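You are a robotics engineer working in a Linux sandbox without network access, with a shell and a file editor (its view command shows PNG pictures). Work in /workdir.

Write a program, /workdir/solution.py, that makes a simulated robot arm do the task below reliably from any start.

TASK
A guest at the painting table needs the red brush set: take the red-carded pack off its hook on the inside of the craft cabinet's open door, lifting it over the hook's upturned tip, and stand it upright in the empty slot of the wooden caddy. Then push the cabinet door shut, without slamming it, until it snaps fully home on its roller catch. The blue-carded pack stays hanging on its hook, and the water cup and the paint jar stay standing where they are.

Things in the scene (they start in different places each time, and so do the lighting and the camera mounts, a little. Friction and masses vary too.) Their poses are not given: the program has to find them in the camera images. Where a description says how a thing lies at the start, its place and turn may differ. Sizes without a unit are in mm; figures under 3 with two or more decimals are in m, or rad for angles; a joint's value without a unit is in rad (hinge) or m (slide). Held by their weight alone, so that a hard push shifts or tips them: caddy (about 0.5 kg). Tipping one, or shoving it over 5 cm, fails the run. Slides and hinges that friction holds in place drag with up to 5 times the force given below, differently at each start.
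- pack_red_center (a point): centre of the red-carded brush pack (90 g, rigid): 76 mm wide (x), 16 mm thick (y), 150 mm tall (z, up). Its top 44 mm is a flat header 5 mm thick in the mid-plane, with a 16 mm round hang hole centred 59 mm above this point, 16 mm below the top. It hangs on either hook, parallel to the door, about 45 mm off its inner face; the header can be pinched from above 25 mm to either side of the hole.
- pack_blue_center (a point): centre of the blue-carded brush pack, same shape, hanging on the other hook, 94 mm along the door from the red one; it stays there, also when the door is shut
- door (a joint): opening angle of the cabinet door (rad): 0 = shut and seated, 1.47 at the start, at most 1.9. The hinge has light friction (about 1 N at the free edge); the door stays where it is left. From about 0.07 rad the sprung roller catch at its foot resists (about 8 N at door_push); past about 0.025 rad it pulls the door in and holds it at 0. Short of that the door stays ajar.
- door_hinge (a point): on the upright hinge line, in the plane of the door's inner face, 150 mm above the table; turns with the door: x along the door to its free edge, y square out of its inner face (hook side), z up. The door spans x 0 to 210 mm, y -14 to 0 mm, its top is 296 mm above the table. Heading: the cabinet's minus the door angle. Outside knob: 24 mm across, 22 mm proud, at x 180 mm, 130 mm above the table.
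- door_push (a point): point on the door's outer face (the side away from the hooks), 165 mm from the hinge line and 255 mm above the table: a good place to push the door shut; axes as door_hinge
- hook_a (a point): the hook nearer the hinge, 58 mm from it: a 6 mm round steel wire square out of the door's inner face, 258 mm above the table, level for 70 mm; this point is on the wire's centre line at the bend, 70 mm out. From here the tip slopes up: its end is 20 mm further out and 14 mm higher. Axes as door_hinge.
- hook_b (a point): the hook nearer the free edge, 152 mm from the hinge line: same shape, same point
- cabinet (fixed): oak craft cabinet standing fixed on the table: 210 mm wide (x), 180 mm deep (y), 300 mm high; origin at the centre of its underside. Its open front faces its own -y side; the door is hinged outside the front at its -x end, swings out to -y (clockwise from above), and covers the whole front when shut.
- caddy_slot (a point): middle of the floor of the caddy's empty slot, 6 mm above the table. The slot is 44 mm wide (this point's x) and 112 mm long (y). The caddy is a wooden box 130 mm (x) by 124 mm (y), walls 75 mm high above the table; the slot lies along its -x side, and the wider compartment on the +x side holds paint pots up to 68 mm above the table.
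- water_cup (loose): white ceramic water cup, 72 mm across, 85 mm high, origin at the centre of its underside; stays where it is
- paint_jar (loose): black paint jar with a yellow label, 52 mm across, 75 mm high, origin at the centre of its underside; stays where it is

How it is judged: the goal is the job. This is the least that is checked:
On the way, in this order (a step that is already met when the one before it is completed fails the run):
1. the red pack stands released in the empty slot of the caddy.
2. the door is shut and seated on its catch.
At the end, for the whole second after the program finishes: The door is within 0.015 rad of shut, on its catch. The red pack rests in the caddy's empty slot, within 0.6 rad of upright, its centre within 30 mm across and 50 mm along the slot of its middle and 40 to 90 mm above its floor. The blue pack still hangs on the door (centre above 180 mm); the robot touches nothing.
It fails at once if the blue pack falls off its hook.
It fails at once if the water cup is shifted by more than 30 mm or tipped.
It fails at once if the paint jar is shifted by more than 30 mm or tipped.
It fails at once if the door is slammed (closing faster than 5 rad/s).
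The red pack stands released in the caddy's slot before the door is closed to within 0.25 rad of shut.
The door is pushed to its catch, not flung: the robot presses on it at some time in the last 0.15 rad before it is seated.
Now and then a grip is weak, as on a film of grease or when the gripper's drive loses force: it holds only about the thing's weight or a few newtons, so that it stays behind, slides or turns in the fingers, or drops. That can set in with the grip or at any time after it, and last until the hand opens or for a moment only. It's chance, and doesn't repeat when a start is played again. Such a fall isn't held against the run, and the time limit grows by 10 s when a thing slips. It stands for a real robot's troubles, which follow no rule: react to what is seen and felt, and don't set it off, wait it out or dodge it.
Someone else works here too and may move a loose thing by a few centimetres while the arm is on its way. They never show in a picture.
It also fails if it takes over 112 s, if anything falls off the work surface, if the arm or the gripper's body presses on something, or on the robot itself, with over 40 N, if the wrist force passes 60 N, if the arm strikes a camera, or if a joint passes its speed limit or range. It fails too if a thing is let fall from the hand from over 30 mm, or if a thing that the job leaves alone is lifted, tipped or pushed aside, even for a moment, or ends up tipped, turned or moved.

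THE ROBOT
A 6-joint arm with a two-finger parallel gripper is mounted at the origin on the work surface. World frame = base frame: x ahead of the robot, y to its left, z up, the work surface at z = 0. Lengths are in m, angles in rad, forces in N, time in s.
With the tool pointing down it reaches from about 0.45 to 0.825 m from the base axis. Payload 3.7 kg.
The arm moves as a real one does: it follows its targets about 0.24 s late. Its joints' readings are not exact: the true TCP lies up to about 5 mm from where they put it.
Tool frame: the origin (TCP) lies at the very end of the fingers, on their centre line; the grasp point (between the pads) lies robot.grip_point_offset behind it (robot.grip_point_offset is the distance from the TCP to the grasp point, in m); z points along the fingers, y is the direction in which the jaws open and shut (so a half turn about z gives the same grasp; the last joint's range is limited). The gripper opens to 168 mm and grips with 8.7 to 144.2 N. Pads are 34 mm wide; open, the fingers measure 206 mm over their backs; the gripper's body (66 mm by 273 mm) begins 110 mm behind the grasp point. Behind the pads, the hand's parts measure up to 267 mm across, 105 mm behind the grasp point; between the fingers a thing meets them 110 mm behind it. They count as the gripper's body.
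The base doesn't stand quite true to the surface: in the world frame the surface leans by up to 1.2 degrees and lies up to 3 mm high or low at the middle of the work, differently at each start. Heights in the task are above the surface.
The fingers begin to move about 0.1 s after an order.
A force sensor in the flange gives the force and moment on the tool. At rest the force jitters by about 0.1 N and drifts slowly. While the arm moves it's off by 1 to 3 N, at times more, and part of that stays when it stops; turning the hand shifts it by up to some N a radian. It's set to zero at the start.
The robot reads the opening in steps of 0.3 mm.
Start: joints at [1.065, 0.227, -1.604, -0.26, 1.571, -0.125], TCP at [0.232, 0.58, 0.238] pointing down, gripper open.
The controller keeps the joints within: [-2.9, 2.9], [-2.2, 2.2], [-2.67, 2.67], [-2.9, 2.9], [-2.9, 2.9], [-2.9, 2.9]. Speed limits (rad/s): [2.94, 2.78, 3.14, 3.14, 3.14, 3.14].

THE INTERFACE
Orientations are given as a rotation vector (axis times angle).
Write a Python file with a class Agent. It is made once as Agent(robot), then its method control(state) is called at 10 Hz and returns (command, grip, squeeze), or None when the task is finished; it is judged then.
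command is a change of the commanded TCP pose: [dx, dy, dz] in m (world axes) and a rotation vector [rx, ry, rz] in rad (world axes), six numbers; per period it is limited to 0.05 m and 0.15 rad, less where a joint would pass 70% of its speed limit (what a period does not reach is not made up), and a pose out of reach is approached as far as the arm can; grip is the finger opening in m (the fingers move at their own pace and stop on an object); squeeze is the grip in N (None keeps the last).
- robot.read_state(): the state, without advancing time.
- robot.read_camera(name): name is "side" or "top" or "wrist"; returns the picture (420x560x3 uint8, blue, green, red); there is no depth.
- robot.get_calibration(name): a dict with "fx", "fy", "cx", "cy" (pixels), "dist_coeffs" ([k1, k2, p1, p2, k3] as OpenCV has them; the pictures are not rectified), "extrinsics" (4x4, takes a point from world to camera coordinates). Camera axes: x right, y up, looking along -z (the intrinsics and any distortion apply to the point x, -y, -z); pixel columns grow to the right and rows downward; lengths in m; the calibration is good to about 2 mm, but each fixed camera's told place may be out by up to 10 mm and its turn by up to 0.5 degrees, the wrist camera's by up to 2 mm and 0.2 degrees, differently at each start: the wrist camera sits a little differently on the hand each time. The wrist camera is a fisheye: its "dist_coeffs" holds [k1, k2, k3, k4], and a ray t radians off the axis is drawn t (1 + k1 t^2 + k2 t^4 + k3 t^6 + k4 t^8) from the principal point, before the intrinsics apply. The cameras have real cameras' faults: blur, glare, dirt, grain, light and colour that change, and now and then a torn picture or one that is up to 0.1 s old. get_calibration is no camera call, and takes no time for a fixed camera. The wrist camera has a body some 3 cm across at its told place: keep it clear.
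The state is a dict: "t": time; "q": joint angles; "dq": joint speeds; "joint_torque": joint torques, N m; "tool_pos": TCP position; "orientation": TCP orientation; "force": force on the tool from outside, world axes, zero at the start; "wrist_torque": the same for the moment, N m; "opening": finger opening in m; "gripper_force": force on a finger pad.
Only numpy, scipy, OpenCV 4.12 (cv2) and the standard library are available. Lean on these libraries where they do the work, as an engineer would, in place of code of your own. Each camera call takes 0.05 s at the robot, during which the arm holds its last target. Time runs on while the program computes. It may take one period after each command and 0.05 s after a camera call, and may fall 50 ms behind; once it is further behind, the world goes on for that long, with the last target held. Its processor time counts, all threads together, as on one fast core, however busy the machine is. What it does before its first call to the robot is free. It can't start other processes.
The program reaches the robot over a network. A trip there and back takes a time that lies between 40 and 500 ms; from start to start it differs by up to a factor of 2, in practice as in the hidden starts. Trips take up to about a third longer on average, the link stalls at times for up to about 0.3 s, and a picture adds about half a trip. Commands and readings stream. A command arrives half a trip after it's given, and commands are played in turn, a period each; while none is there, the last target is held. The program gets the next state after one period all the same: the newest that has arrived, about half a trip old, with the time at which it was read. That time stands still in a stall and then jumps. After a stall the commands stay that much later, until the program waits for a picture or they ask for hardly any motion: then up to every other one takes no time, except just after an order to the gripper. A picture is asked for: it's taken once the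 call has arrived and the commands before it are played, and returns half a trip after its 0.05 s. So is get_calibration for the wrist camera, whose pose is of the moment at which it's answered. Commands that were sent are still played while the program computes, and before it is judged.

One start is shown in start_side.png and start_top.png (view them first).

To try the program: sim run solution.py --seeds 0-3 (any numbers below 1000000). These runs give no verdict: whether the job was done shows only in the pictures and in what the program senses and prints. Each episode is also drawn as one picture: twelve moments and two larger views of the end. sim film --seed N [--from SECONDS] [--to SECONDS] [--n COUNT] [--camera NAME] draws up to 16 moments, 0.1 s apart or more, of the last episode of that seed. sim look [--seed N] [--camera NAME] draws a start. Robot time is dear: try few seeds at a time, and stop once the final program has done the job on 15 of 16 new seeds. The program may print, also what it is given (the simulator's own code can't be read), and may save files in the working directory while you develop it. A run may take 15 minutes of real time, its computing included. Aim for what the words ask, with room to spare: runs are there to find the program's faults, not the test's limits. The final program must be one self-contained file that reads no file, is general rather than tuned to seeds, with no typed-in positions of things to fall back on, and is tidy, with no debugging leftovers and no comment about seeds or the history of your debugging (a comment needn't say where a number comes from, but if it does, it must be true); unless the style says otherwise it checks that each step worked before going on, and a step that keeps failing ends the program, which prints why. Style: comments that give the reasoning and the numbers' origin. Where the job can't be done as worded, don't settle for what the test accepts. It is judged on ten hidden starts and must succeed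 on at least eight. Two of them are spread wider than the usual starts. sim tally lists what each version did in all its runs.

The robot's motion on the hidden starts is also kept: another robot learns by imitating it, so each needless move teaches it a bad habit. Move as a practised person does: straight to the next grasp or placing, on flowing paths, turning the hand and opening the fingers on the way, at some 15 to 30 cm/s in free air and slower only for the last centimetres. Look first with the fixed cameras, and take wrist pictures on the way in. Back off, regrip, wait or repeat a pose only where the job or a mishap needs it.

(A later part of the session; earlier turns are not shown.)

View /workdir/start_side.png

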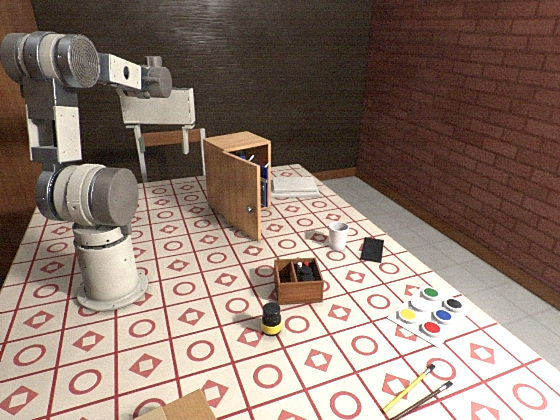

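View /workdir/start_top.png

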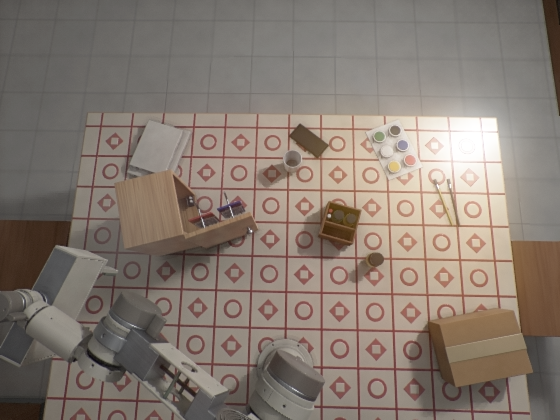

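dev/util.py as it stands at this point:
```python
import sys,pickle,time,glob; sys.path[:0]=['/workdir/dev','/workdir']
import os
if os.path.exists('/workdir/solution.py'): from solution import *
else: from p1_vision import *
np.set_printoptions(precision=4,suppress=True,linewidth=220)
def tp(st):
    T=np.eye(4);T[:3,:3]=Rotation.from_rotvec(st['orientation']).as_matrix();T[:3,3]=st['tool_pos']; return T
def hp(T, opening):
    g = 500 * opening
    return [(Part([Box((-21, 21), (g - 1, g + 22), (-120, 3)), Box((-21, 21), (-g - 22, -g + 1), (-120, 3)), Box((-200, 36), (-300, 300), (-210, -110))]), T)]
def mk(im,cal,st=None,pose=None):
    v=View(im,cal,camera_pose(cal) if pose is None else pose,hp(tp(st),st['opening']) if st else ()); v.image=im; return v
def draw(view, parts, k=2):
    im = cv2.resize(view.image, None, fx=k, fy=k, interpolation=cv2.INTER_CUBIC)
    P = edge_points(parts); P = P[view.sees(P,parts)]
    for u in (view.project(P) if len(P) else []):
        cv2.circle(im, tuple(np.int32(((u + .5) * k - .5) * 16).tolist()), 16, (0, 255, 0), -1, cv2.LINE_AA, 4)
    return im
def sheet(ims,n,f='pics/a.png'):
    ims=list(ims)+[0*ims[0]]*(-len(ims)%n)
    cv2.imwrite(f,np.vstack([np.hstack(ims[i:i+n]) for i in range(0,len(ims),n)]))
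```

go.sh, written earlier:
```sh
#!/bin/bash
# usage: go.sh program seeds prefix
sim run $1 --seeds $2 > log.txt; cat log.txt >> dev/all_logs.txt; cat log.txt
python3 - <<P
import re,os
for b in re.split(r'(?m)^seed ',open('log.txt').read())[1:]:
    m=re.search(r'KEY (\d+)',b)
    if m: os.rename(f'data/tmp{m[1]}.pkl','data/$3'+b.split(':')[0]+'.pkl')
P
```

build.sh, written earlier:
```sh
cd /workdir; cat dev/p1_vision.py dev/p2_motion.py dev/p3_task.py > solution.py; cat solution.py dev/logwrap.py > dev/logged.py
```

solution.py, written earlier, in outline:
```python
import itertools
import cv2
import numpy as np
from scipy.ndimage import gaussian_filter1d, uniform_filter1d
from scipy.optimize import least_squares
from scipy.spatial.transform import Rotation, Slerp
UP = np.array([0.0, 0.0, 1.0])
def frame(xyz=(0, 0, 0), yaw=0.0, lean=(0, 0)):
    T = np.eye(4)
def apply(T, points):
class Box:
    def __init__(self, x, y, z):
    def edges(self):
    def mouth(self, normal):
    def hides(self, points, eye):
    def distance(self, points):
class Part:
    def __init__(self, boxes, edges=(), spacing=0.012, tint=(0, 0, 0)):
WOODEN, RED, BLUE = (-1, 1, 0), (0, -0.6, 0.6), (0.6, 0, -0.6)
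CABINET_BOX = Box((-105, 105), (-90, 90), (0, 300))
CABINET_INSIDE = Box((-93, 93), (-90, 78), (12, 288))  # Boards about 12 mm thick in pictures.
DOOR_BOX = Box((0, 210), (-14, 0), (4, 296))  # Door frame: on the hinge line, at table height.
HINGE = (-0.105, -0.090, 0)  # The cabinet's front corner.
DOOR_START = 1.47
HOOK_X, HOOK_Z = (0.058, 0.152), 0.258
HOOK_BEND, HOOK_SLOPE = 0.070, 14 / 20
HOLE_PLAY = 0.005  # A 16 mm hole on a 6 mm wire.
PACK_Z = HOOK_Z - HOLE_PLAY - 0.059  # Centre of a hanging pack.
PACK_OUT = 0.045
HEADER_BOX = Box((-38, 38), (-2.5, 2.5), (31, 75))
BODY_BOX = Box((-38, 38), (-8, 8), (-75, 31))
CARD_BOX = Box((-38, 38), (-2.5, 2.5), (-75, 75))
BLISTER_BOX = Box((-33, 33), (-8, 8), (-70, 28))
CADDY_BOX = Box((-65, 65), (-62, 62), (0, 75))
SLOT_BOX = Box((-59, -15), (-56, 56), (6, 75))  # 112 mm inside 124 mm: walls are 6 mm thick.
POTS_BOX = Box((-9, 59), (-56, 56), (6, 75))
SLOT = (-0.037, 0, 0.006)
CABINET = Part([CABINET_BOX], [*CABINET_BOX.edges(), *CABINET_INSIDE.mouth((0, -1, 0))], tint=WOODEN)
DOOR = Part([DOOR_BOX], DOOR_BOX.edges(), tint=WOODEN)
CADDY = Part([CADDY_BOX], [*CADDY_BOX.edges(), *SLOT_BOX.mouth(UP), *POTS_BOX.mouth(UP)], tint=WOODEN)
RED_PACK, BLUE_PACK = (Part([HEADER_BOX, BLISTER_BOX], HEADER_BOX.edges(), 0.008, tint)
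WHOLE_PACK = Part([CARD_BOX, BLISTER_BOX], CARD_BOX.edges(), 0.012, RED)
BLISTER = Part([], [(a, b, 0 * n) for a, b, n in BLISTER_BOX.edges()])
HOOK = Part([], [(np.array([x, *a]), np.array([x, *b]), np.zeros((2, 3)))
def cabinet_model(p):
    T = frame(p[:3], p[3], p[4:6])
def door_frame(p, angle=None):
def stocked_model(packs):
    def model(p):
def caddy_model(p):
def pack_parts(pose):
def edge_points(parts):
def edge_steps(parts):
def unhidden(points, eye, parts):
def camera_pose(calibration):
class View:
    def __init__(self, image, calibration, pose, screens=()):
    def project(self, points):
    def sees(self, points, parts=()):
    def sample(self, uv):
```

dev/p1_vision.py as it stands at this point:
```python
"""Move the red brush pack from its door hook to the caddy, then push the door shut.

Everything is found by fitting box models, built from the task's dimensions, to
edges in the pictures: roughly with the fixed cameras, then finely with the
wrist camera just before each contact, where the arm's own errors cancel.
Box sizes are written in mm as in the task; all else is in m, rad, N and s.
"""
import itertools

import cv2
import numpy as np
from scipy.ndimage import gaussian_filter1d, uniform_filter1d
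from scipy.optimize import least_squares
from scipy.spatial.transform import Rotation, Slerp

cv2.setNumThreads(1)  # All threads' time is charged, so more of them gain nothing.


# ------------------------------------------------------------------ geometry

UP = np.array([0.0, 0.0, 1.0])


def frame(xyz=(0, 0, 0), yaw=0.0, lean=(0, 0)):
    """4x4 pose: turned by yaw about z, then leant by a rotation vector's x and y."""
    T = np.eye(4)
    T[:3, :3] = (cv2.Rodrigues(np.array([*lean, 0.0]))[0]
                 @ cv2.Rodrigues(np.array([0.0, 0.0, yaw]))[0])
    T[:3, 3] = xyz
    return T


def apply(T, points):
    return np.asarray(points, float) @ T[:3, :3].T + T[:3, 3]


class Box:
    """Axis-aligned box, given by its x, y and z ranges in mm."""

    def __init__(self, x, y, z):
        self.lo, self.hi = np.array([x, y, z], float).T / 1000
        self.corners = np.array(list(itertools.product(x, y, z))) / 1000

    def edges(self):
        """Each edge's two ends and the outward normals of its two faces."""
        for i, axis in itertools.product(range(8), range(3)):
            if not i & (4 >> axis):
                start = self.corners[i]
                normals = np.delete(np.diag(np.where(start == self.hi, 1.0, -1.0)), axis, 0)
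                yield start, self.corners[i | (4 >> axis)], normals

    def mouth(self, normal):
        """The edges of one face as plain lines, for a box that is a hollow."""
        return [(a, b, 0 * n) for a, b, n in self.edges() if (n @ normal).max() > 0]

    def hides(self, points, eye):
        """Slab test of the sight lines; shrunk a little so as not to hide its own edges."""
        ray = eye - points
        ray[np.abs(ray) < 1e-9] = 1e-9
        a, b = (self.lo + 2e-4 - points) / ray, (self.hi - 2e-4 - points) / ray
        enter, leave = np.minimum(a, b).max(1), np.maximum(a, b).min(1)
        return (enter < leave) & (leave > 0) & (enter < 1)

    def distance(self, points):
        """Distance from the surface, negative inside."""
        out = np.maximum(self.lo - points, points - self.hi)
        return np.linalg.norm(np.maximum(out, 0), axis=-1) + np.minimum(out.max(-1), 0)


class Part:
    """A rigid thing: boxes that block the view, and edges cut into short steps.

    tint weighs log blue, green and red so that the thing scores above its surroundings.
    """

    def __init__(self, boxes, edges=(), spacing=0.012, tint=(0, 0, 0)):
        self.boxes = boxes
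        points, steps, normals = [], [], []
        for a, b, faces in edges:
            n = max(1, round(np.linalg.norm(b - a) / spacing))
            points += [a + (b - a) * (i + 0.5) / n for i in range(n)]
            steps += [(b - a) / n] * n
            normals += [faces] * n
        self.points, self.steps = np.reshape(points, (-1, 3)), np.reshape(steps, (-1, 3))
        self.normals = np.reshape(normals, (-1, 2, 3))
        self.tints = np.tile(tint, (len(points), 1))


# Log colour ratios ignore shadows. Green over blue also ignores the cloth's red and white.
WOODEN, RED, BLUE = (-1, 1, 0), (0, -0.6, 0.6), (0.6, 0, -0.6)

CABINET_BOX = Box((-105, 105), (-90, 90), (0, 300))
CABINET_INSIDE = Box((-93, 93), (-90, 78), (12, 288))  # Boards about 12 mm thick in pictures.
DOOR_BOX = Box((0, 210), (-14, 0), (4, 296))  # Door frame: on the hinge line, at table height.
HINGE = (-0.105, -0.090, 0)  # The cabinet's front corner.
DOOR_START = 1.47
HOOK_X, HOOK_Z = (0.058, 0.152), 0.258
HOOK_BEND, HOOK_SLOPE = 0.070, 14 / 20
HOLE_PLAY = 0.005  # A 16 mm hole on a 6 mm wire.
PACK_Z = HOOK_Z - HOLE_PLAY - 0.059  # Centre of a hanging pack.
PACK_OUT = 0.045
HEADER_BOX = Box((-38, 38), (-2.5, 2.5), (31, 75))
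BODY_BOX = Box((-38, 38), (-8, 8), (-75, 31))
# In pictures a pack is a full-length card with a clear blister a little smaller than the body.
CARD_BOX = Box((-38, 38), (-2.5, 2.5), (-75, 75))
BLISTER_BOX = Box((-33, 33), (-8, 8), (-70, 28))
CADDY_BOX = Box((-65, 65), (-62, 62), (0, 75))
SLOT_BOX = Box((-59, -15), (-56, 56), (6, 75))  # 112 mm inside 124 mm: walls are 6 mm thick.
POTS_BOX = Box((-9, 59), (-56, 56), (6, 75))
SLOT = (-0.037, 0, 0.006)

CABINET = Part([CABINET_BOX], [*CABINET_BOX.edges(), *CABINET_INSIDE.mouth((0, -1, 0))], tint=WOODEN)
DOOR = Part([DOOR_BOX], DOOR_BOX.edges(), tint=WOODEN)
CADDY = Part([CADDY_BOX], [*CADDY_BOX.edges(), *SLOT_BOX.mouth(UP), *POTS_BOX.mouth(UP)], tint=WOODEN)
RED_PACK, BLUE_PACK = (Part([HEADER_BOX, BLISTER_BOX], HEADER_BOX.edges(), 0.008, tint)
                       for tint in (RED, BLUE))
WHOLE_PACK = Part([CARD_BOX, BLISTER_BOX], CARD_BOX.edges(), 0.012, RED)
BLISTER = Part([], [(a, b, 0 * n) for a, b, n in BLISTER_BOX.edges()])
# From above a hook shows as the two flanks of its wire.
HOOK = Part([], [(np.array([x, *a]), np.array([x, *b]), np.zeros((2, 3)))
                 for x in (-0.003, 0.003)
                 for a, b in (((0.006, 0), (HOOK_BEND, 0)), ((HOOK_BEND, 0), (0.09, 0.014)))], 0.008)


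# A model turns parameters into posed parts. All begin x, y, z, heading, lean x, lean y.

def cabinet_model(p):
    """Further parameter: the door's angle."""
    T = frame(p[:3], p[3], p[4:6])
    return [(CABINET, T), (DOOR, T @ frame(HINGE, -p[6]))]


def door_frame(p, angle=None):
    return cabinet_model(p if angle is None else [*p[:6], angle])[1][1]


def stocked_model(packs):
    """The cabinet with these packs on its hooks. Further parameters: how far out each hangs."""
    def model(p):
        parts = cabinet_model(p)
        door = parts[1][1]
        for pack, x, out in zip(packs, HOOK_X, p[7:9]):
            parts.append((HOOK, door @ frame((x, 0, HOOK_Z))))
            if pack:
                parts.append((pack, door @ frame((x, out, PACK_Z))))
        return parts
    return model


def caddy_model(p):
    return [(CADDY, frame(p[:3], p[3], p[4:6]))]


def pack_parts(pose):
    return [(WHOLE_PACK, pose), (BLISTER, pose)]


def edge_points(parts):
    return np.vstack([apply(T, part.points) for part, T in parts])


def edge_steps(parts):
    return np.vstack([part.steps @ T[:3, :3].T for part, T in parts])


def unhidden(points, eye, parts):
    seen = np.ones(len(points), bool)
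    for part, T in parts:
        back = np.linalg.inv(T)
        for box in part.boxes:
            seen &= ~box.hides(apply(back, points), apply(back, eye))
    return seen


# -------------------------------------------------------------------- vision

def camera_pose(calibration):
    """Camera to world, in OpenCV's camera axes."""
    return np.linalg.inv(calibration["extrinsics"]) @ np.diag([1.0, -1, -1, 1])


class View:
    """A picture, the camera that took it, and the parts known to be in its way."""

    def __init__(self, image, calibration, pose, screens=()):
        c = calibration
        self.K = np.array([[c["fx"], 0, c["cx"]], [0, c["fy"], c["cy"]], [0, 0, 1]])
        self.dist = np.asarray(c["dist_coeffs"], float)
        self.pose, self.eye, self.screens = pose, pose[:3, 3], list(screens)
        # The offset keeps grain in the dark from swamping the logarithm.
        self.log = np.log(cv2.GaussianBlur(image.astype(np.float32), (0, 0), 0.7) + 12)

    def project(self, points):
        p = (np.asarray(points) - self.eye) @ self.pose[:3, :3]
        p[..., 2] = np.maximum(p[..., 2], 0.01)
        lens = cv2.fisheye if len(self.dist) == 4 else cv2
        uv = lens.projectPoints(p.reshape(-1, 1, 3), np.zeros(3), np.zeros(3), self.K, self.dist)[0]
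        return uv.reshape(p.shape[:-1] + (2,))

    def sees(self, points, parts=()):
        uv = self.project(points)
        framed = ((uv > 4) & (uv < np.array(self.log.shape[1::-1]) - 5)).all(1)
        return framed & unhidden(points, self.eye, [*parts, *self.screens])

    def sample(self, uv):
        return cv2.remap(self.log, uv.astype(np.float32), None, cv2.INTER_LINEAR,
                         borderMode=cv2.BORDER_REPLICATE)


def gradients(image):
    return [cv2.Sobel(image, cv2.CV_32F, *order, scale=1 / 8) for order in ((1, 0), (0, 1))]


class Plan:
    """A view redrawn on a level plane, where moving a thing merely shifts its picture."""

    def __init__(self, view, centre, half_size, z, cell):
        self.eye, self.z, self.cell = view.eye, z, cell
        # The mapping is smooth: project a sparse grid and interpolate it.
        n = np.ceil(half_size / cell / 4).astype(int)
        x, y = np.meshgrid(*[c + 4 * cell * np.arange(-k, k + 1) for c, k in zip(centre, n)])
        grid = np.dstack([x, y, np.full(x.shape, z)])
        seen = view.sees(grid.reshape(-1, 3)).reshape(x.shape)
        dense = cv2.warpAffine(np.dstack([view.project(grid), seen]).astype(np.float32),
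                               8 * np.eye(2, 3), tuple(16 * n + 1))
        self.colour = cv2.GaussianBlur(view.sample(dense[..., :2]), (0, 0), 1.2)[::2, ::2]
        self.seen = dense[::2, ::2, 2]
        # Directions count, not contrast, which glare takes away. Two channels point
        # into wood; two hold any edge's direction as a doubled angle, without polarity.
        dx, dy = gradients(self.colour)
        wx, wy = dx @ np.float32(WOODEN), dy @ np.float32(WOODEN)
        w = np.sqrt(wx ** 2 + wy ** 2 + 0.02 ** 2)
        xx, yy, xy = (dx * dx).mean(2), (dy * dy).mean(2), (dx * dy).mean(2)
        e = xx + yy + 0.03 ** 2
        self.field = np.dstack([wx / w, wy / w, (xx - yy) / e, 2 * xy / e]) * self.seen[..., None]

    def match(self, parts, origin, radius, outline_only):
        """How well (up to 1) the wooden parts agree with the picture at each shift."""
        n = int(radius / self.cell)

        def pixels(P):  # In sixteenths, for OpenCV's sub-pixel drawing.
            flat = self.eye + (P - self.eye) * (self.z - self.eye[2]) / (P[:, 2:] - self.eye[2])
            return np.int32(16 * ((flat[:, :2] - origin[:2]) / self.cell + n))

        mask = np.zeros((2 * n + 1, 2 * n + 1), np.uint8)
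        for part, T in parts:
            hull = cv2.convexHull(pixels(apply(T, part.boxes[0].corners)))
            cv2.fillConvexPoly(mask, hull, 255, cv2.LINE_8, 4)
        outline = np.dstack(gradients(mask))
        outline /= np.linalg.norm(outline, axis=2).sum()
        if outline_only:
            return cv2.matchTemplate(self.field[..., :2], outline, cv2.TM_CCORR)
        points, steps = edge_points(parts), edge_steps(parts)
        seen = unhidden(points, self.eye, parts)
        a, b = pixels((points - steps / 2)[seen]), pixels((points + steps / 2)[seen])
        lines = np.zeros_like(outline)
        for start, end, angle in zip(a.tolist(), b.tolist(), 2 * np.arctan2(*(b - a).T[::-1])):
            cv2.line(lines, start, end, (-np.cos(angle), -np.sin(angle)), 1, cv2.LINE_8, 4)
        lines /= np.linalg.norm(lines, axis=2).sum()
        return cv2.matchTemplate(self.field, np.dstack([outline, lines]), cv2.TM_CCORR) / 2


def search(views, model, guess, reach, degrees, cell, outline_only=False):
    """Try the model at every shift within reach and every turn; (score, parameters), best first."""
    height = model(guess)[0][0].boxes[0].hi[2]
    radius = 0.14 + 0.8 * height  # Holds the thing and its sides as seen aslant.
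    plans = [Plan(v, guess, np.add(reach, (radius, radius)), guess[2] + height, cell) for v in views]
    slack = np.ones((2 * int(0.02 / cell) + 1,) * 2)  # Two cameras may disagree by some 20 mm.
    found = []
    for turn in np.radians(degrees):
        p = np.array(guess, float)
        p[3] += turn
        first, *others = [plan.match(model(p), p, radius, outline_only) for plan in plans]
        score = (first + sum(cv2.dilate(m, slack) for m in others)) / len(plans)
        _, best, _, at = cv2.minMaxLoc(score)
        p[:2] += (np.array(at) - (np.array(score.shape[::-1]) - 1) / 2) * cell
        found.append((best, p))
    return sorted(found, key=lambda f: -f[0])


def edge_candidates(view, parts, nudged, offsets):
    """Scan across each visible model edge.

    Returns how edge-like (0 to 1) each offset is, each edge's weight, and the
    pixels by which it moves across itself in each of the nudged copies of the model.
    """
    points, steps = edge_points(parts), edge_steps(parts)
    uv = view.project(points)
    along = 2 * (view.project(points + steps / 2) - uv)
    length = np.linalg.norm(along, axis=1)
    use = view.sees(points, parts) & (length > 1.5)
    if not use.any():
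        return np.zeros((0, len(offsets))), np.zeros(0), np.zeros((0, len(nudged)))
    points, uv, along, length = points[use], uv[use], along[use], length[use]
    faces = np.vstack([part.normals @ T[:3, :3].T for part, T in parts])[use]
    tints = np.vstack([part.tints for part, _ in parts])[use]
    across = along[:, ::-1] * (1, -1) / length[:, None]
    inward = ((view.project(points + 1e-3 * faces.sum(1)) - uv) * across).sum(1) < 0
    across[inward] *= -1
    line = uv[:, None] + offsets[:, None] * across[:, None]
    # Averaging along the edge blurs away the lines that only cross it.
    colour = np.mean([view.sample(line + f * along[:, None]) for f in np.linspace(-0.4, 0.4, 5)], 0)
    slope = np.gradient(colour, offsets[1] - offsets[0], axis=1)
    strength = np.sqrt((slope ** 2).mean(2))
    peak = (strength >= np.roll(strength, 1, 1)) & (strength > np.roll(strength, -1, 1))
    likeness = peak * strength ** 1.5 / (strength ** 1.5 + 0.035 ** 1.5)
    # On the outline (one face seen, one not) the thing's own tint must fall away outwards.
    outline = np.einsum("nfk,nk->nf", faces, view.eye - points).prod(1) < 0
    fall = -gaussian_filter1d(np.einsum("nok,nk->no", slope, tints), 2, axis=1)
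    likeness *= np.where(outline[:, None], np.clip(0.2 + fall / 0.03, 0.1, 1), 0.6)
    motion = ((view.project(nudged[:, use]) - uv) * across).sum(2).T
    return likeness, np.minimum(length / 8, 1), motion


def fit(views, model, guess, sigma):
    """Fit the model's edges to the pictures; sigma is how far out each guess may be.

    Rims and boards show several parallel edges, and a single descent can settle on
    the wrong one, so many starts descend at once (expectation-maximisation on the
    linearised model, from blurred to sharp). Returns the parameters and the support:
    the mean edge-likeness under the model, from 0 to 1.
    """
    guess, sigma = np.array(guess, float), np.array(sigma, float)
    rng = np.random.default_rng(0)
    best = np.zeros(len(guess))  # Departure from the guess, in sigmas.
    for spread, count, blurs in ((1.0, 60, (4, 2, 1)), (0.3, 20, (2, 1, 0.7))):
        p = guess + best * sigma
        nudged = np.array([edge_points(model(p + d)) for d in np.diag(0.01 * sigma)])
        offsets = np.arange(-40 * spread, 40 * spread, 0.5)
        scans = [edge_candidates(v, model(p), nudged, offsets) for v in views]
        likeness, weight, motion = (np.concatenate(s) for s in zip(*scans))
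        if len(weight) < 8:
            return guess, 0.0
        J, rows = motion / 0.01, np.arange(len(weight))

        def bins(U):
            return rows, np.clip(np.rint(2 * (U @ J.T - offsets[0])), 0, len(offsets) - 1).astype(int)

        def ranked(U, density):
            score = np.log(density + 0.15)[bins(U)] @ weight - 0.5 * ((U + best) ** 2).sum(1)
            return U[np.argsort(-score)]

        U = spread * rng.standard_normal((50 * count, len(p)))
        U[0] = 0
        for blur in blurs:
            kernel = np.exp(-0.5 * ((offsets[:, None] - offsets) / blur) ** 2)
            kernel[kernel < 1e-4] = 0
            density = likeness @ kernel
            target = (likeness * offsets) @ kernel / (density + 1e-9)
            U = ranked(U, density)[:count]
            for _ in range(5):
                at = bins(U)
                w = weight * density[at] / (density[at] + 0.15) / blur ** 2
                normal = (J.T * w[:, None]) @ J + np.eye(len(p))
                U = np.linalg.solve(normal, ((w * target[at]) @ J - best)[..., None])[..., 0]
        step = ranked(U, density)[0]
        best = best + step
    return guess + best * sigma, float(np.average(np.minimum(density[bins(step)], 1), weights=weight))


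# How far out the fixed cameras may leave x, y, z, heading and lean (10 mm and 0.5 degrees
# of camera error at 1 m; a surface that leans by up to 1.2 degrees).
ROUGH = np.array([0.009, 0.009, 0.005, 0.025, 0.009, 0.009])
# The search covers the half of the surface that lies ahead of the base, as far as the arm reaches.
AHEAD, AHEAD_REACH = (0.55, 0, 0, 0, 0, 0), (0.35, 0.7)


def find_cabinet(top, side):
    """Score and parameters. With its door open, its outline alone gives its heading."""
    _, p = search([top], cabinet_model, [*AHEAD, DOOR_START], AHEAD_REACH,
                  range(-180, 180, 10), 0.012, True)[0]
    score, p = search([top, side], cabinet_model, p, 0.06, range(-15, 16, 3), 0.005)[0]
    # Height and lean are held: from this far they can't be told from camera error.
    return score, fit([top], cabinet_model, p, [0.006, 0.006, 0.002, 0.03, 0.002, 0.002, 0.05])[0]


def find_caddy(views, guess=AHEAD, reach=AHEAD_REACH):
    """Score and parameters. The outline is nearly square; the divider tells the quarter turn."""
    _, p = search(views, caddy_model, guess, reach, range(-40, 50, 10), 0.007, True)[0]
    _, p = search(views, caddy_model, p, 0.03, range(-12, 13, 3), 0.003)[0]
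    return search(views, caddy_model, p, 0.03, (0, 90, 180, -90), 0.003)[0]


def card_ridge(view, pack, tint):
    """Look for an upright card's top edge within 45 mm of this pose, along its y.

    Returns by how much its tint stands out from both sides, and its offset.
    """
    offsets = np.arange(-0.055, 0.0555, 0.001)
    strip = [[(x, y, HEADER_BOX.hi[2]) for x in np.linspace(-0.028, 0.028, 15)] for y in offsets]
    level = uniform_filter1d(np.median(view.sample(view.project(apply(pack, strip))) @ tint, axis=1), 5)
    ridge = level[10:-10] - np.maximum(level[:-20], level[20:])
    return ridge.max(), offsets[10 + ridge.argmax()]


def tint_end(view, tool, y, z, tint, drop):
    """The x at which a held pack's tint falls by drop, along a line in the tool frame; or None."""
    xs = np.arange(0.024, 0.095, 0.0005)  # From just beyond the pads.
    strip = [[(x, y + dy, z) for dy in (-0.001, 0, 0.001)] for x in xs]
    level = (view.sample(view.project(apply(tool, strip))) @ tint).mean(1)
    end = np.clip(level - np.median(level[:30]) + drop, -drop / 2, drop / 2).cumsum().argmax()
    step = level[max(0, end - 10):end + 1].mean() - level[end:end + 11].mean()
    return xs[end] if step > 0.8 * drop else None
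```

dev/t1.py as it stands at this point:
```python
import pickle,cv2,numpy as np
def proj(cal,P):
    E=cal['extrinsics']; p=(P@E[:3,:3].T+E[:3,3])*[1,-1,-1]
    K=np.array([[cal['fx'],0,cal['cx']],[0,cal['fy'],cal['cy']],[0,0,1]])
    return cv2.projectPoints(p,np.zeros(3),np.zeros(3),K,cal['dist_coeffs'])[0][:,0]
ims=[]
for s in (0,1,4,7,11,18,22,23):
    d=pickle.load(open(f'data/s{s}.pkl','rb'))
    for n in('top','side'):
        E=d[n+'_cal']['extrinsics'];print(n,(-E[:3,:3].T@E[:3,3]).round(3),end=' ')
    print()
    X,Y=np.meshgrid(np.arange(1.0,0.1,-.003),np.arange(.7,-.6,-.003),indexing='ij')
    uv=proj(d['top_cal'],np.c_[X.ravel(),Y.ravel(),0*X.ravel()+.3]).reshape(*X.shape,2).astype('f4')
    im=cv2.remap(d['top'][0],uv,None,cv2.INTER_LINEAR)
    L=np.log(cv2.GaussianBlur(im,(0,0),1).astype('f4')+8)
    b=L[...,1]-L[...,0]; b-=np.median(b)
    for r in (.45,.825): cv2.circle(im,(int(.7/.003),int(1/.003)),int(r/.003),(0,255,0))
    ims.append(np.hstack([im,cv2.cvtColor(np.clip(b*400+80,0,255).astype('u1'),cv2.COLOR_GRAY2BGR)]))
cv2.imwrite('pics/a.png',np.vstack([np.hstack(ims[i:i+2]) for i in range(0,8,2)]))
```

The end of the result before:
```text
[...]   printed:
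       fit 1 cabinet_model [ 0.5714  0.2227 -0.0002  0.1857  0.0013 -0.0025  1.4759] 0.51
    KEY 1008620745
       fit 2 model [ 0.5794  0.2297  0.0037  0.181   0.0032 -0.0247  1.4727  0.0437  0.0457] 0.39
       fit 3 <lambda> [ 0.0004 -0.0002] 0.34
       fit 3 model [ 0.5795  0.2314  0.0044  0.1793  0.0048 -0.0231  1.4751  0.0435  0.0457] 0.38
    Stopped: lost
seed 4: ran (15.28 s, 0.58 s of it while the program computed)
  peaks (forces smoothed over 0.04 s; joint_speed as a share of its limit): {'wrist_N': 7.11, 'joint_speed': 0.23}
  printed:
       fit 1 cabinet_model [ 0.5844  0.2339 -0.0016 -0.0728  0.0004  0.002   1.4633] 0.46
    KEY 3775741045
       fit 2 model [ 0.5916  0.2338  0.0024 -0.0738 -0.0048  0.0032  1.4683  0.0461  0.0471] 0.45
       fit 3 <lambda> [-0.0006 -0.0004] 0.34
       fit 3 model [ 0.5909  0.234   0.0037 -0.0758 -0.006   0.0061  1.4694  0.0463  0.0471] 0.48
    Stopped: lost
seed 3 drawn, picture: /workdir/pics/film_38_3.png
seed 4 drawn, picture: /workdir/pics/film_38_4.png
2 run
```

```bash
cd /workdir; (cat dev/logged.py dev/drop.py; echo DROP_AT=0.065) > dev/dropped.py; dev/go.sh dev/dropped.py 9-12 d | grep -v fit; python3 - <<'E'
import sys; sys.path.insert(0,'dev')
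from util import *
ims=[]
for s in (3,4,9,10,11,12):
    d=pickle.load(open(f'data/d{s}.pkl','rb')); w,t,sd=[p[1] for p in d['pics'][-3:]]
    ims+=[w[:320],cv2.resize(t[130:290,120:400],None,fx=2,fy=2,interpolation=cv2.INTER_CUBIC),cv2.resize(sd[150:310,150:430],None,fx=2,fy=2,interpolation=cv2.INTER_CUBIC)]
sheet(ims,3)
E
```

View /workdir/pics/a.png

```text
seed 9: ran (21.72 s, 0.65 s of it while the program computed)
  peaks (forces smoothed over 0.04 s; joint_speed as a share of its limit): {'wrist_N': 7.57, 'joint_speed': 0.26}
  printed:
    KEY 1703620296
    The pinch did not take; trying again.
    Stopped: lost
seed 10: ran (14.74 s, 0.58 s of it while the program computed)
  peaks (forces smoothed over 0.04 s; joint_speed as a share of its limit): {'wrist_N': 7.3, 'joint_speed': 0.27}
  printed:
    KEY 1453084992
    Stopped: lost
seed 11: ran (13.49 s, 0.64 s of it while the program computed)
  peaks (forces smoothed over 0.04 s; joint_speed as a share of its limit): {'wrist_N': 7.26, 'joint_speed': 0.27}
  printed:
    KEY 3001940091
    Stopped: lost
seed 12: ran (14.15 s, 0.62 s of it while the program computed)
  peaks (forces smoothed over 0.04 s; joint_speed as a share of its limit): {'wrist_N': 6.63, 'joint_speed': 0.31}
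  printed:
    KEY 2020576556
    Stopped: lost
seed 9 drawn, picture: /workdir/pics/film_42_9.png
seed 10 drawn, picture: /workdir/pics/film_42_10.png
seed 11 drawn, picture: /workdir/pics/film_42_11.png
seed 12 drawn, picture: /workdir/pics/film_42_12.png
4 run
```

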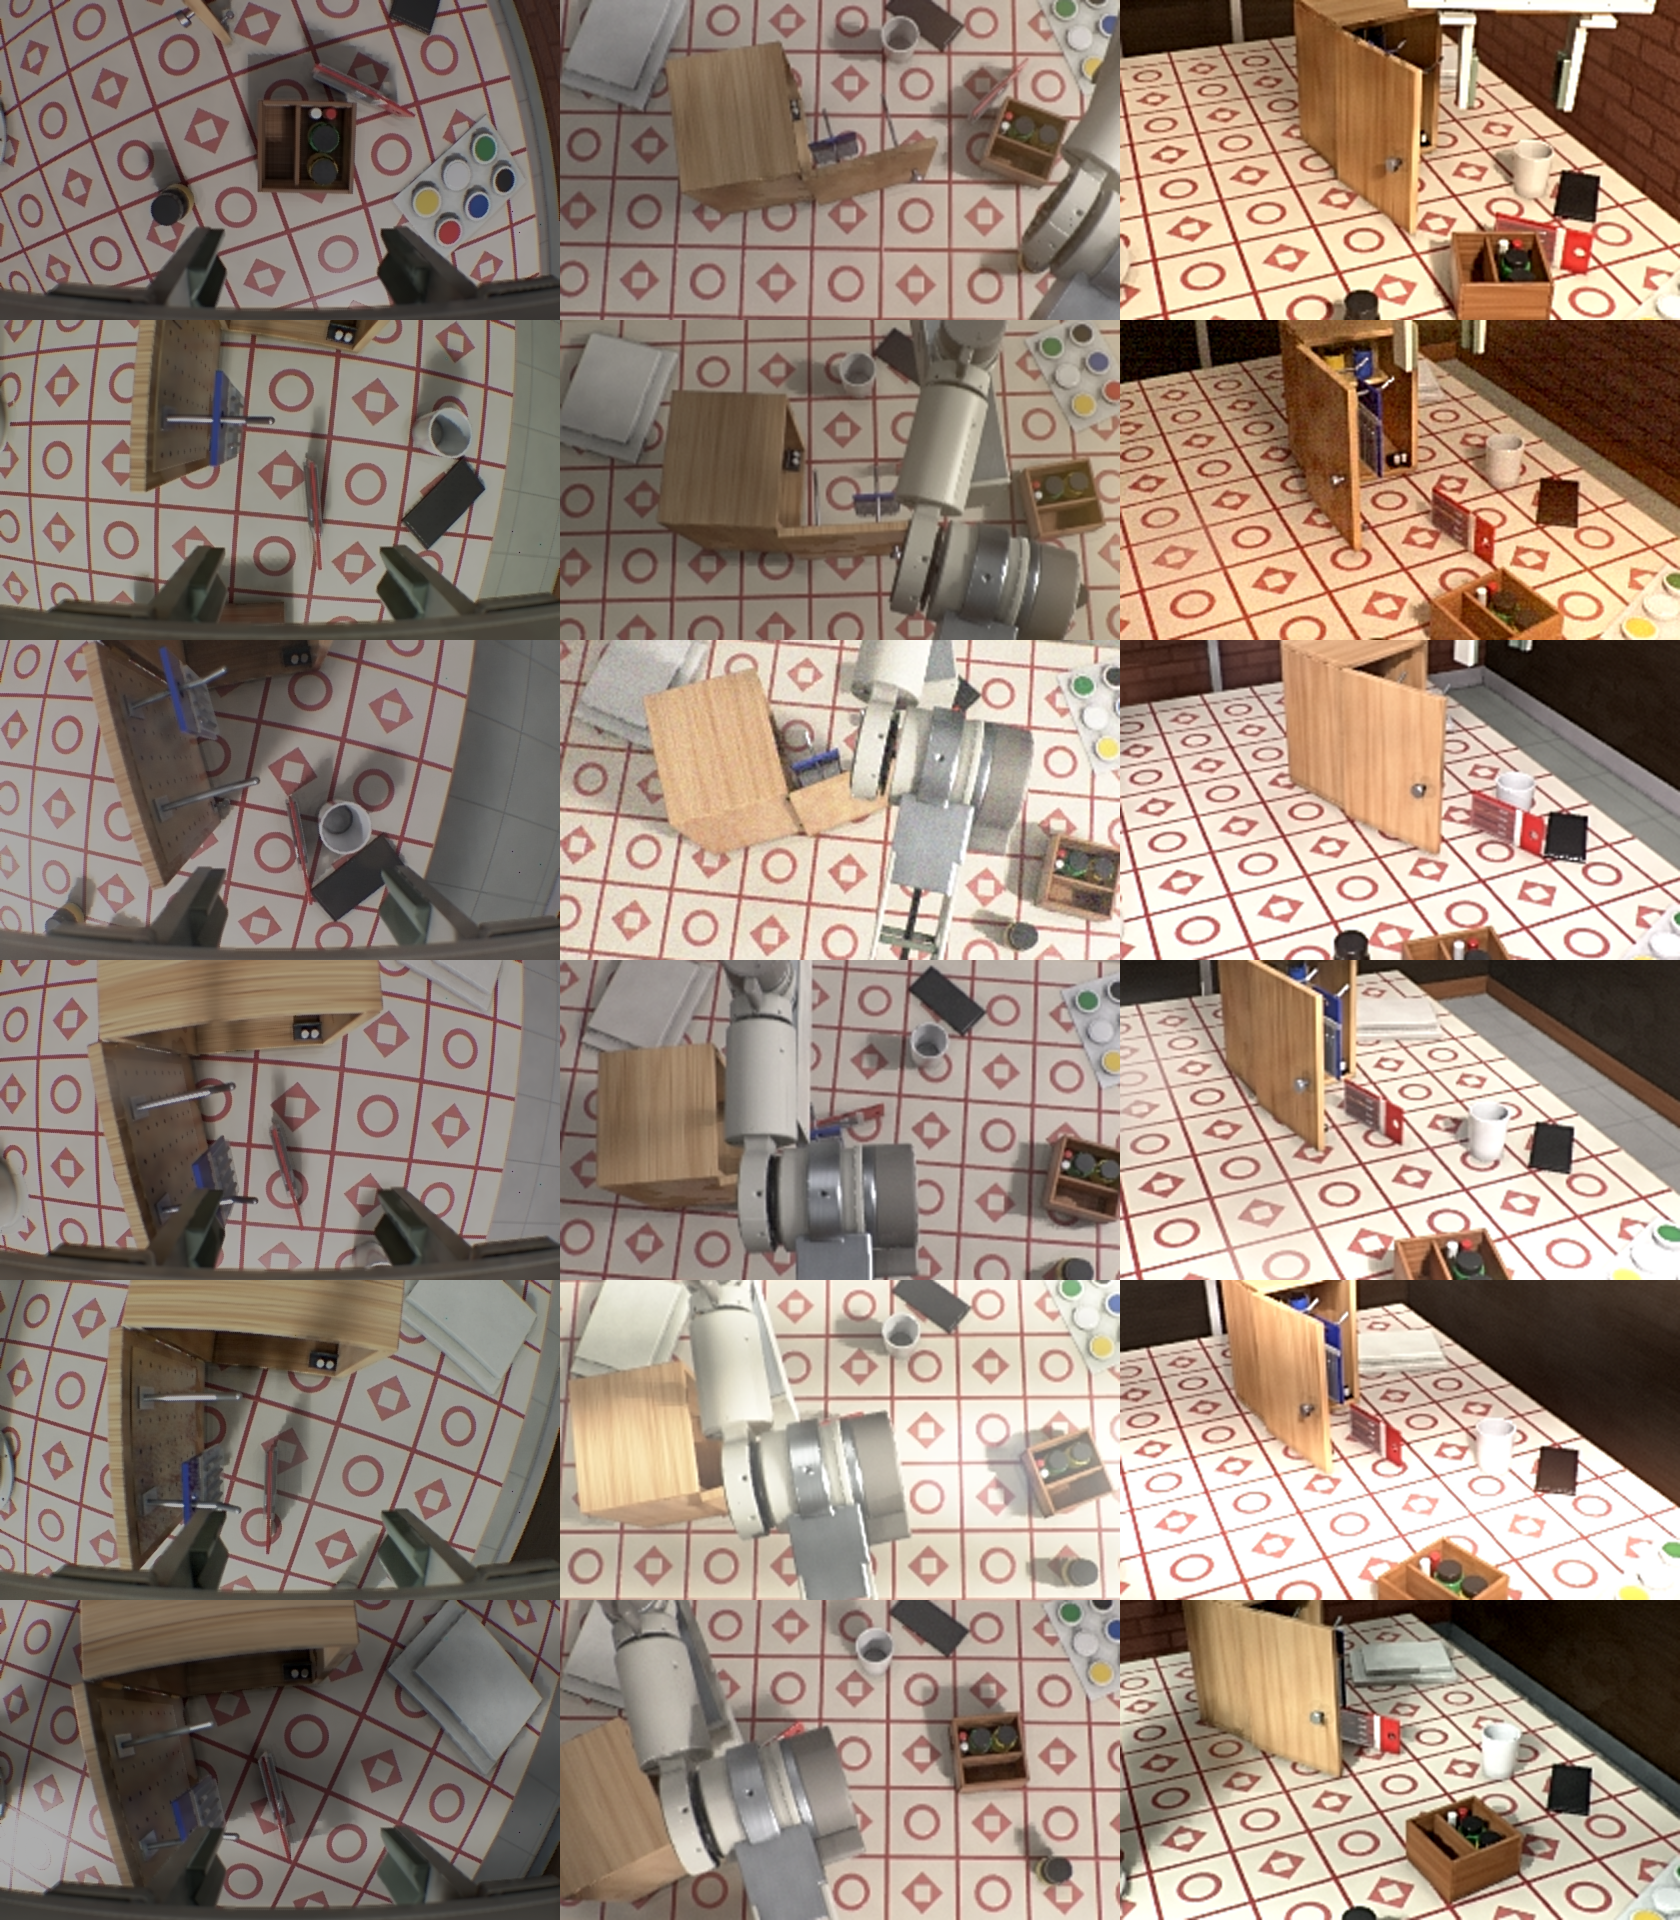

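```bash
cd /workdir; python3 - <<'E'
s=open('dev/p1_vision.py').read()
s=s.replace('''0.7) + 12)
''','''0.7) + 12)
        self.interest = np.ones(image.shape[:2], np.float32)

    def keep_changes(self, before):
        """Confine searches to where the redness differs from an earlier picture's."""
        change = (self.log - before.log) @ np.float32(RED)
        change = cv2.blur(np.abs(change - np.median(change)), (3, 3))
        floor = max(0.04, 3 * float(np.median(change)))  # Above the grain.
        self.interest = cv2.dilate(np.clip(change / floor - 1, 0, 1), np.ones((5, 5)))
''')
s=s.replace("def __init__(self, view, centre, half_size, z, cell):","def __init__(self, view, centre, half_size, z, cell, tint):")
s=s.replace('''        self.colour = cv2.GaussianBlur(view.sample(dense[..., :2]), (0, 0), 1.2)[::2, ::2]
        self.seen = dense[::2, ::2, 2]
''','''        colour = cv2.GaussianBlur(view.sample(dense[..., :2]), (0, 0), 1.2)[::2, ::2]
        weight = dense[::2, ::2, 2] * cv2.remap(view.interest, dense[::2, ::2, :2], None, cv2.INTER_LINEAR)
''').replace("gradients(self.colour)","gradients(colour)").replace("self.seen[..., None]","weight[..., None]").replace("np.float32(WOODEN)","np.float32(tint)").replace("# into wood;","# into the tint;").replace("the wooden parts agree","the parts agree")
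s=s.replace('''            hull = cv2.convexHull(pixels(apply(T, part.boxes[0].corners)))
            cv2.fillConvexPoly(mask, hull, 255, cv2.LINE_8, 4)''','''            for box in part.boxes[:1]:
                cv2.fillConvexPoly(mask, cv2.convexHull(pixels(apply(T, box.corners))), 255, cv2.LINE_8, 4)''')
s=s.replace("so that the thing scores above its surroundings","so that its first box scores above its surroundings")
s=s.replace('''    height = model(guess)[0][0].boxes[0].hi[2]
''','''    part, pose = model(guess)[0]
    height = apply(pose, part.boxes[0].corners)[:, 2].max()
''').replace("guess[2] + height, cell) for","height, cell, part.tint) for")
s=s.replace('''def edge_points(parts):''','''# The ways a fallen pack can rest: on a long edge, flat, or on its foot.
RESTS = [frame((0, 0, 0.038), lean=(0, np.pi / 2)), frame((0, 0, 0.008), lean=(np.pi / 2, 0)),
         frame((0, 0, 0.075))]


def fallen_model(rest):
    return lambda p: pack_parts(frame(p[:3], p[3]) @ rest)


def edge_points(parts):''')
s=s.replace('''def card_ridge(''','''def find_fallen(views, near):
    """Score, model and parameters of the red pack on the table, from whichever view shows it best."""
    found = []
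    for view, model in itertools.product(views, map(fallen_model, RESTS)):
        _, p = search([view], model, [*near, 0], 0.25, range(0, 180, 10), 0.007, True)[0]
        score, p = search([view], model, p, 0.03, range(-30, 31, 5), 0.004)[0]
        # Its outline is the same end for end, but only the header is red all over.
        patch = np.array([[(x, 0, z) for x in (-0.025, -0.015, 0.015, 0.025)] for z in (0.048, 0.062)])
        head, foot = ((view.sample(view.project(apply(model(p)[0][1], end * patch))) @ RED).mean()
                      for end in (1, -1))
        if head < foot and model(p)[0][1][2, 2] < 0.5:
            p[3], head, foot = p[3] + np.pi, foot, head
        found.append((score + min(head - foot, 0.15), model, p))
    return max(found, key=lambda f: f[0])


def card_ridge(''')
open('dev/p1_vision.py','w').write(s)
E
sh dev/build.sh; cat > dev/t10.py <<'E'
from util import *
import solution as S
ims=[]; R0=list(RESTS)
for s in (3,4,9,10,11,12):
    d=pickle.load(open(f'data/d{s}.pkl','rb')); P=d['pics']; c=d['cal']; st=P[-3][2]
    if s==9: print([(round(p[2]['t'],1),p[2]['opening'],p[2]['gripper_force']) for p in P])
    w=mk(P[-3][1],c['wrist'],st,tp(st)@d['mount']); V=[]; scr=cabinet_model(d['cabinet'])+caddy_model(d['caddy']); w.screens+=scr
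    for k,n in enumerate(('top','side')):
        v=mk(P[k-2][1],c[n]); v.keep_changes(mk(P[k][1],c[n])); v.screens=scr; V.append(v)
    near=(*st['tool_pos'][:2],0); o=[]
    for v in V:
        for r in R0: S.RESTS=[r]; o.append(find_fallen([v],near)[0])
    S.RESTS=R0; t=time.process_time()
    sc,M,p=find_fallen(V,near)
    s2,p2=search([w],M,p,.03,range(-12,13,3),.002)[0]
    p3,q=fit([w],M,p2,(.004,.004,.004,.03))
    print(s,np.round(o,2),p,round(s2,2),p2,p3,round(q,2),round(time.process_time()-t,2))
    ims+=[draw(w,M(p3),2)[60:540,300:900],draw(V[1],M(p),3)[450:930,600:1200],cv2.cvtColor(cv2.resize(np.uint8(V[1].interest*255),(600,480)),8)]
sheet(ims,6); cv2.imwrite('pics/a.png',cv2.resize(cv2.imread('pics/a.png'),None,fx=.6,fy=.6,interpolation=cv2.INTER_AREA))
for s in range(24):
    d=pickle.load(open(f'data/s{s}.pkl','rb'))
    top,side=[mk(d[n][0],d[n+'_cal']) for n in('top','side')]
    sc,cab=find_cabinet(top,side); D=door_frame(cab)
    rb=[card_ridge(top,D@frame((x,PACK_OUT,PACK_Z)),RED)[0]-card_ridge(top,D@frame((x,PACK_OUT,PACK_Z)),BLUE)[0] for x in HOOK_X]
    top.screens=side.screens=cabinet_model(cab); cad=find_caddy([top,side])[1]
    T=caddy_model(cad)[0][1]@frame(np.add(SLOT,.075*UP),-np.pi/2)@PINCH
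    print(s,clearance(T[None],skin(hand_boxes(.03),.01),[(DOOR_BOX,D)]).round(3),np.round(rb,2),end='; ')
E
export OPENBLAS_NUM_THREADS=1; python3 dev/t10.py
```

View /workdir/pics/a.png

```text
Traceback (most recent call last):
  File "/workdir/dev/t10.py", line 12, in <module>
    for r in R0: S.RESTS=[r]; o.append(find_fallen([v],near)[0])
                                       ~~~~~~~~~~~^^^^^^^^^^
  File "/workdir/solution.py", line 406, in find_fallen
    _, p = search([view], model, [*near, 0], 0.25, range(0, 180, 10), 0.007, True)[0]
           ~~~~~~^^^^^^^^^^^^^^^^^^^^^^^^^^^^^^^^^^^^^^^^^^^^^^^^^^^^^^^^^^^^^^^^^
  File "/workdir/solution.py", line 285, in search
    plans = [Plan(v, guess, np.add(reach, (radius, radius)), height, cell, part.tint) for v in views]
                                                                           ^^^^^^^^^
AttributeError: 'Part' object has no attribute 'tint'. Did you mean: 'tints'?
```

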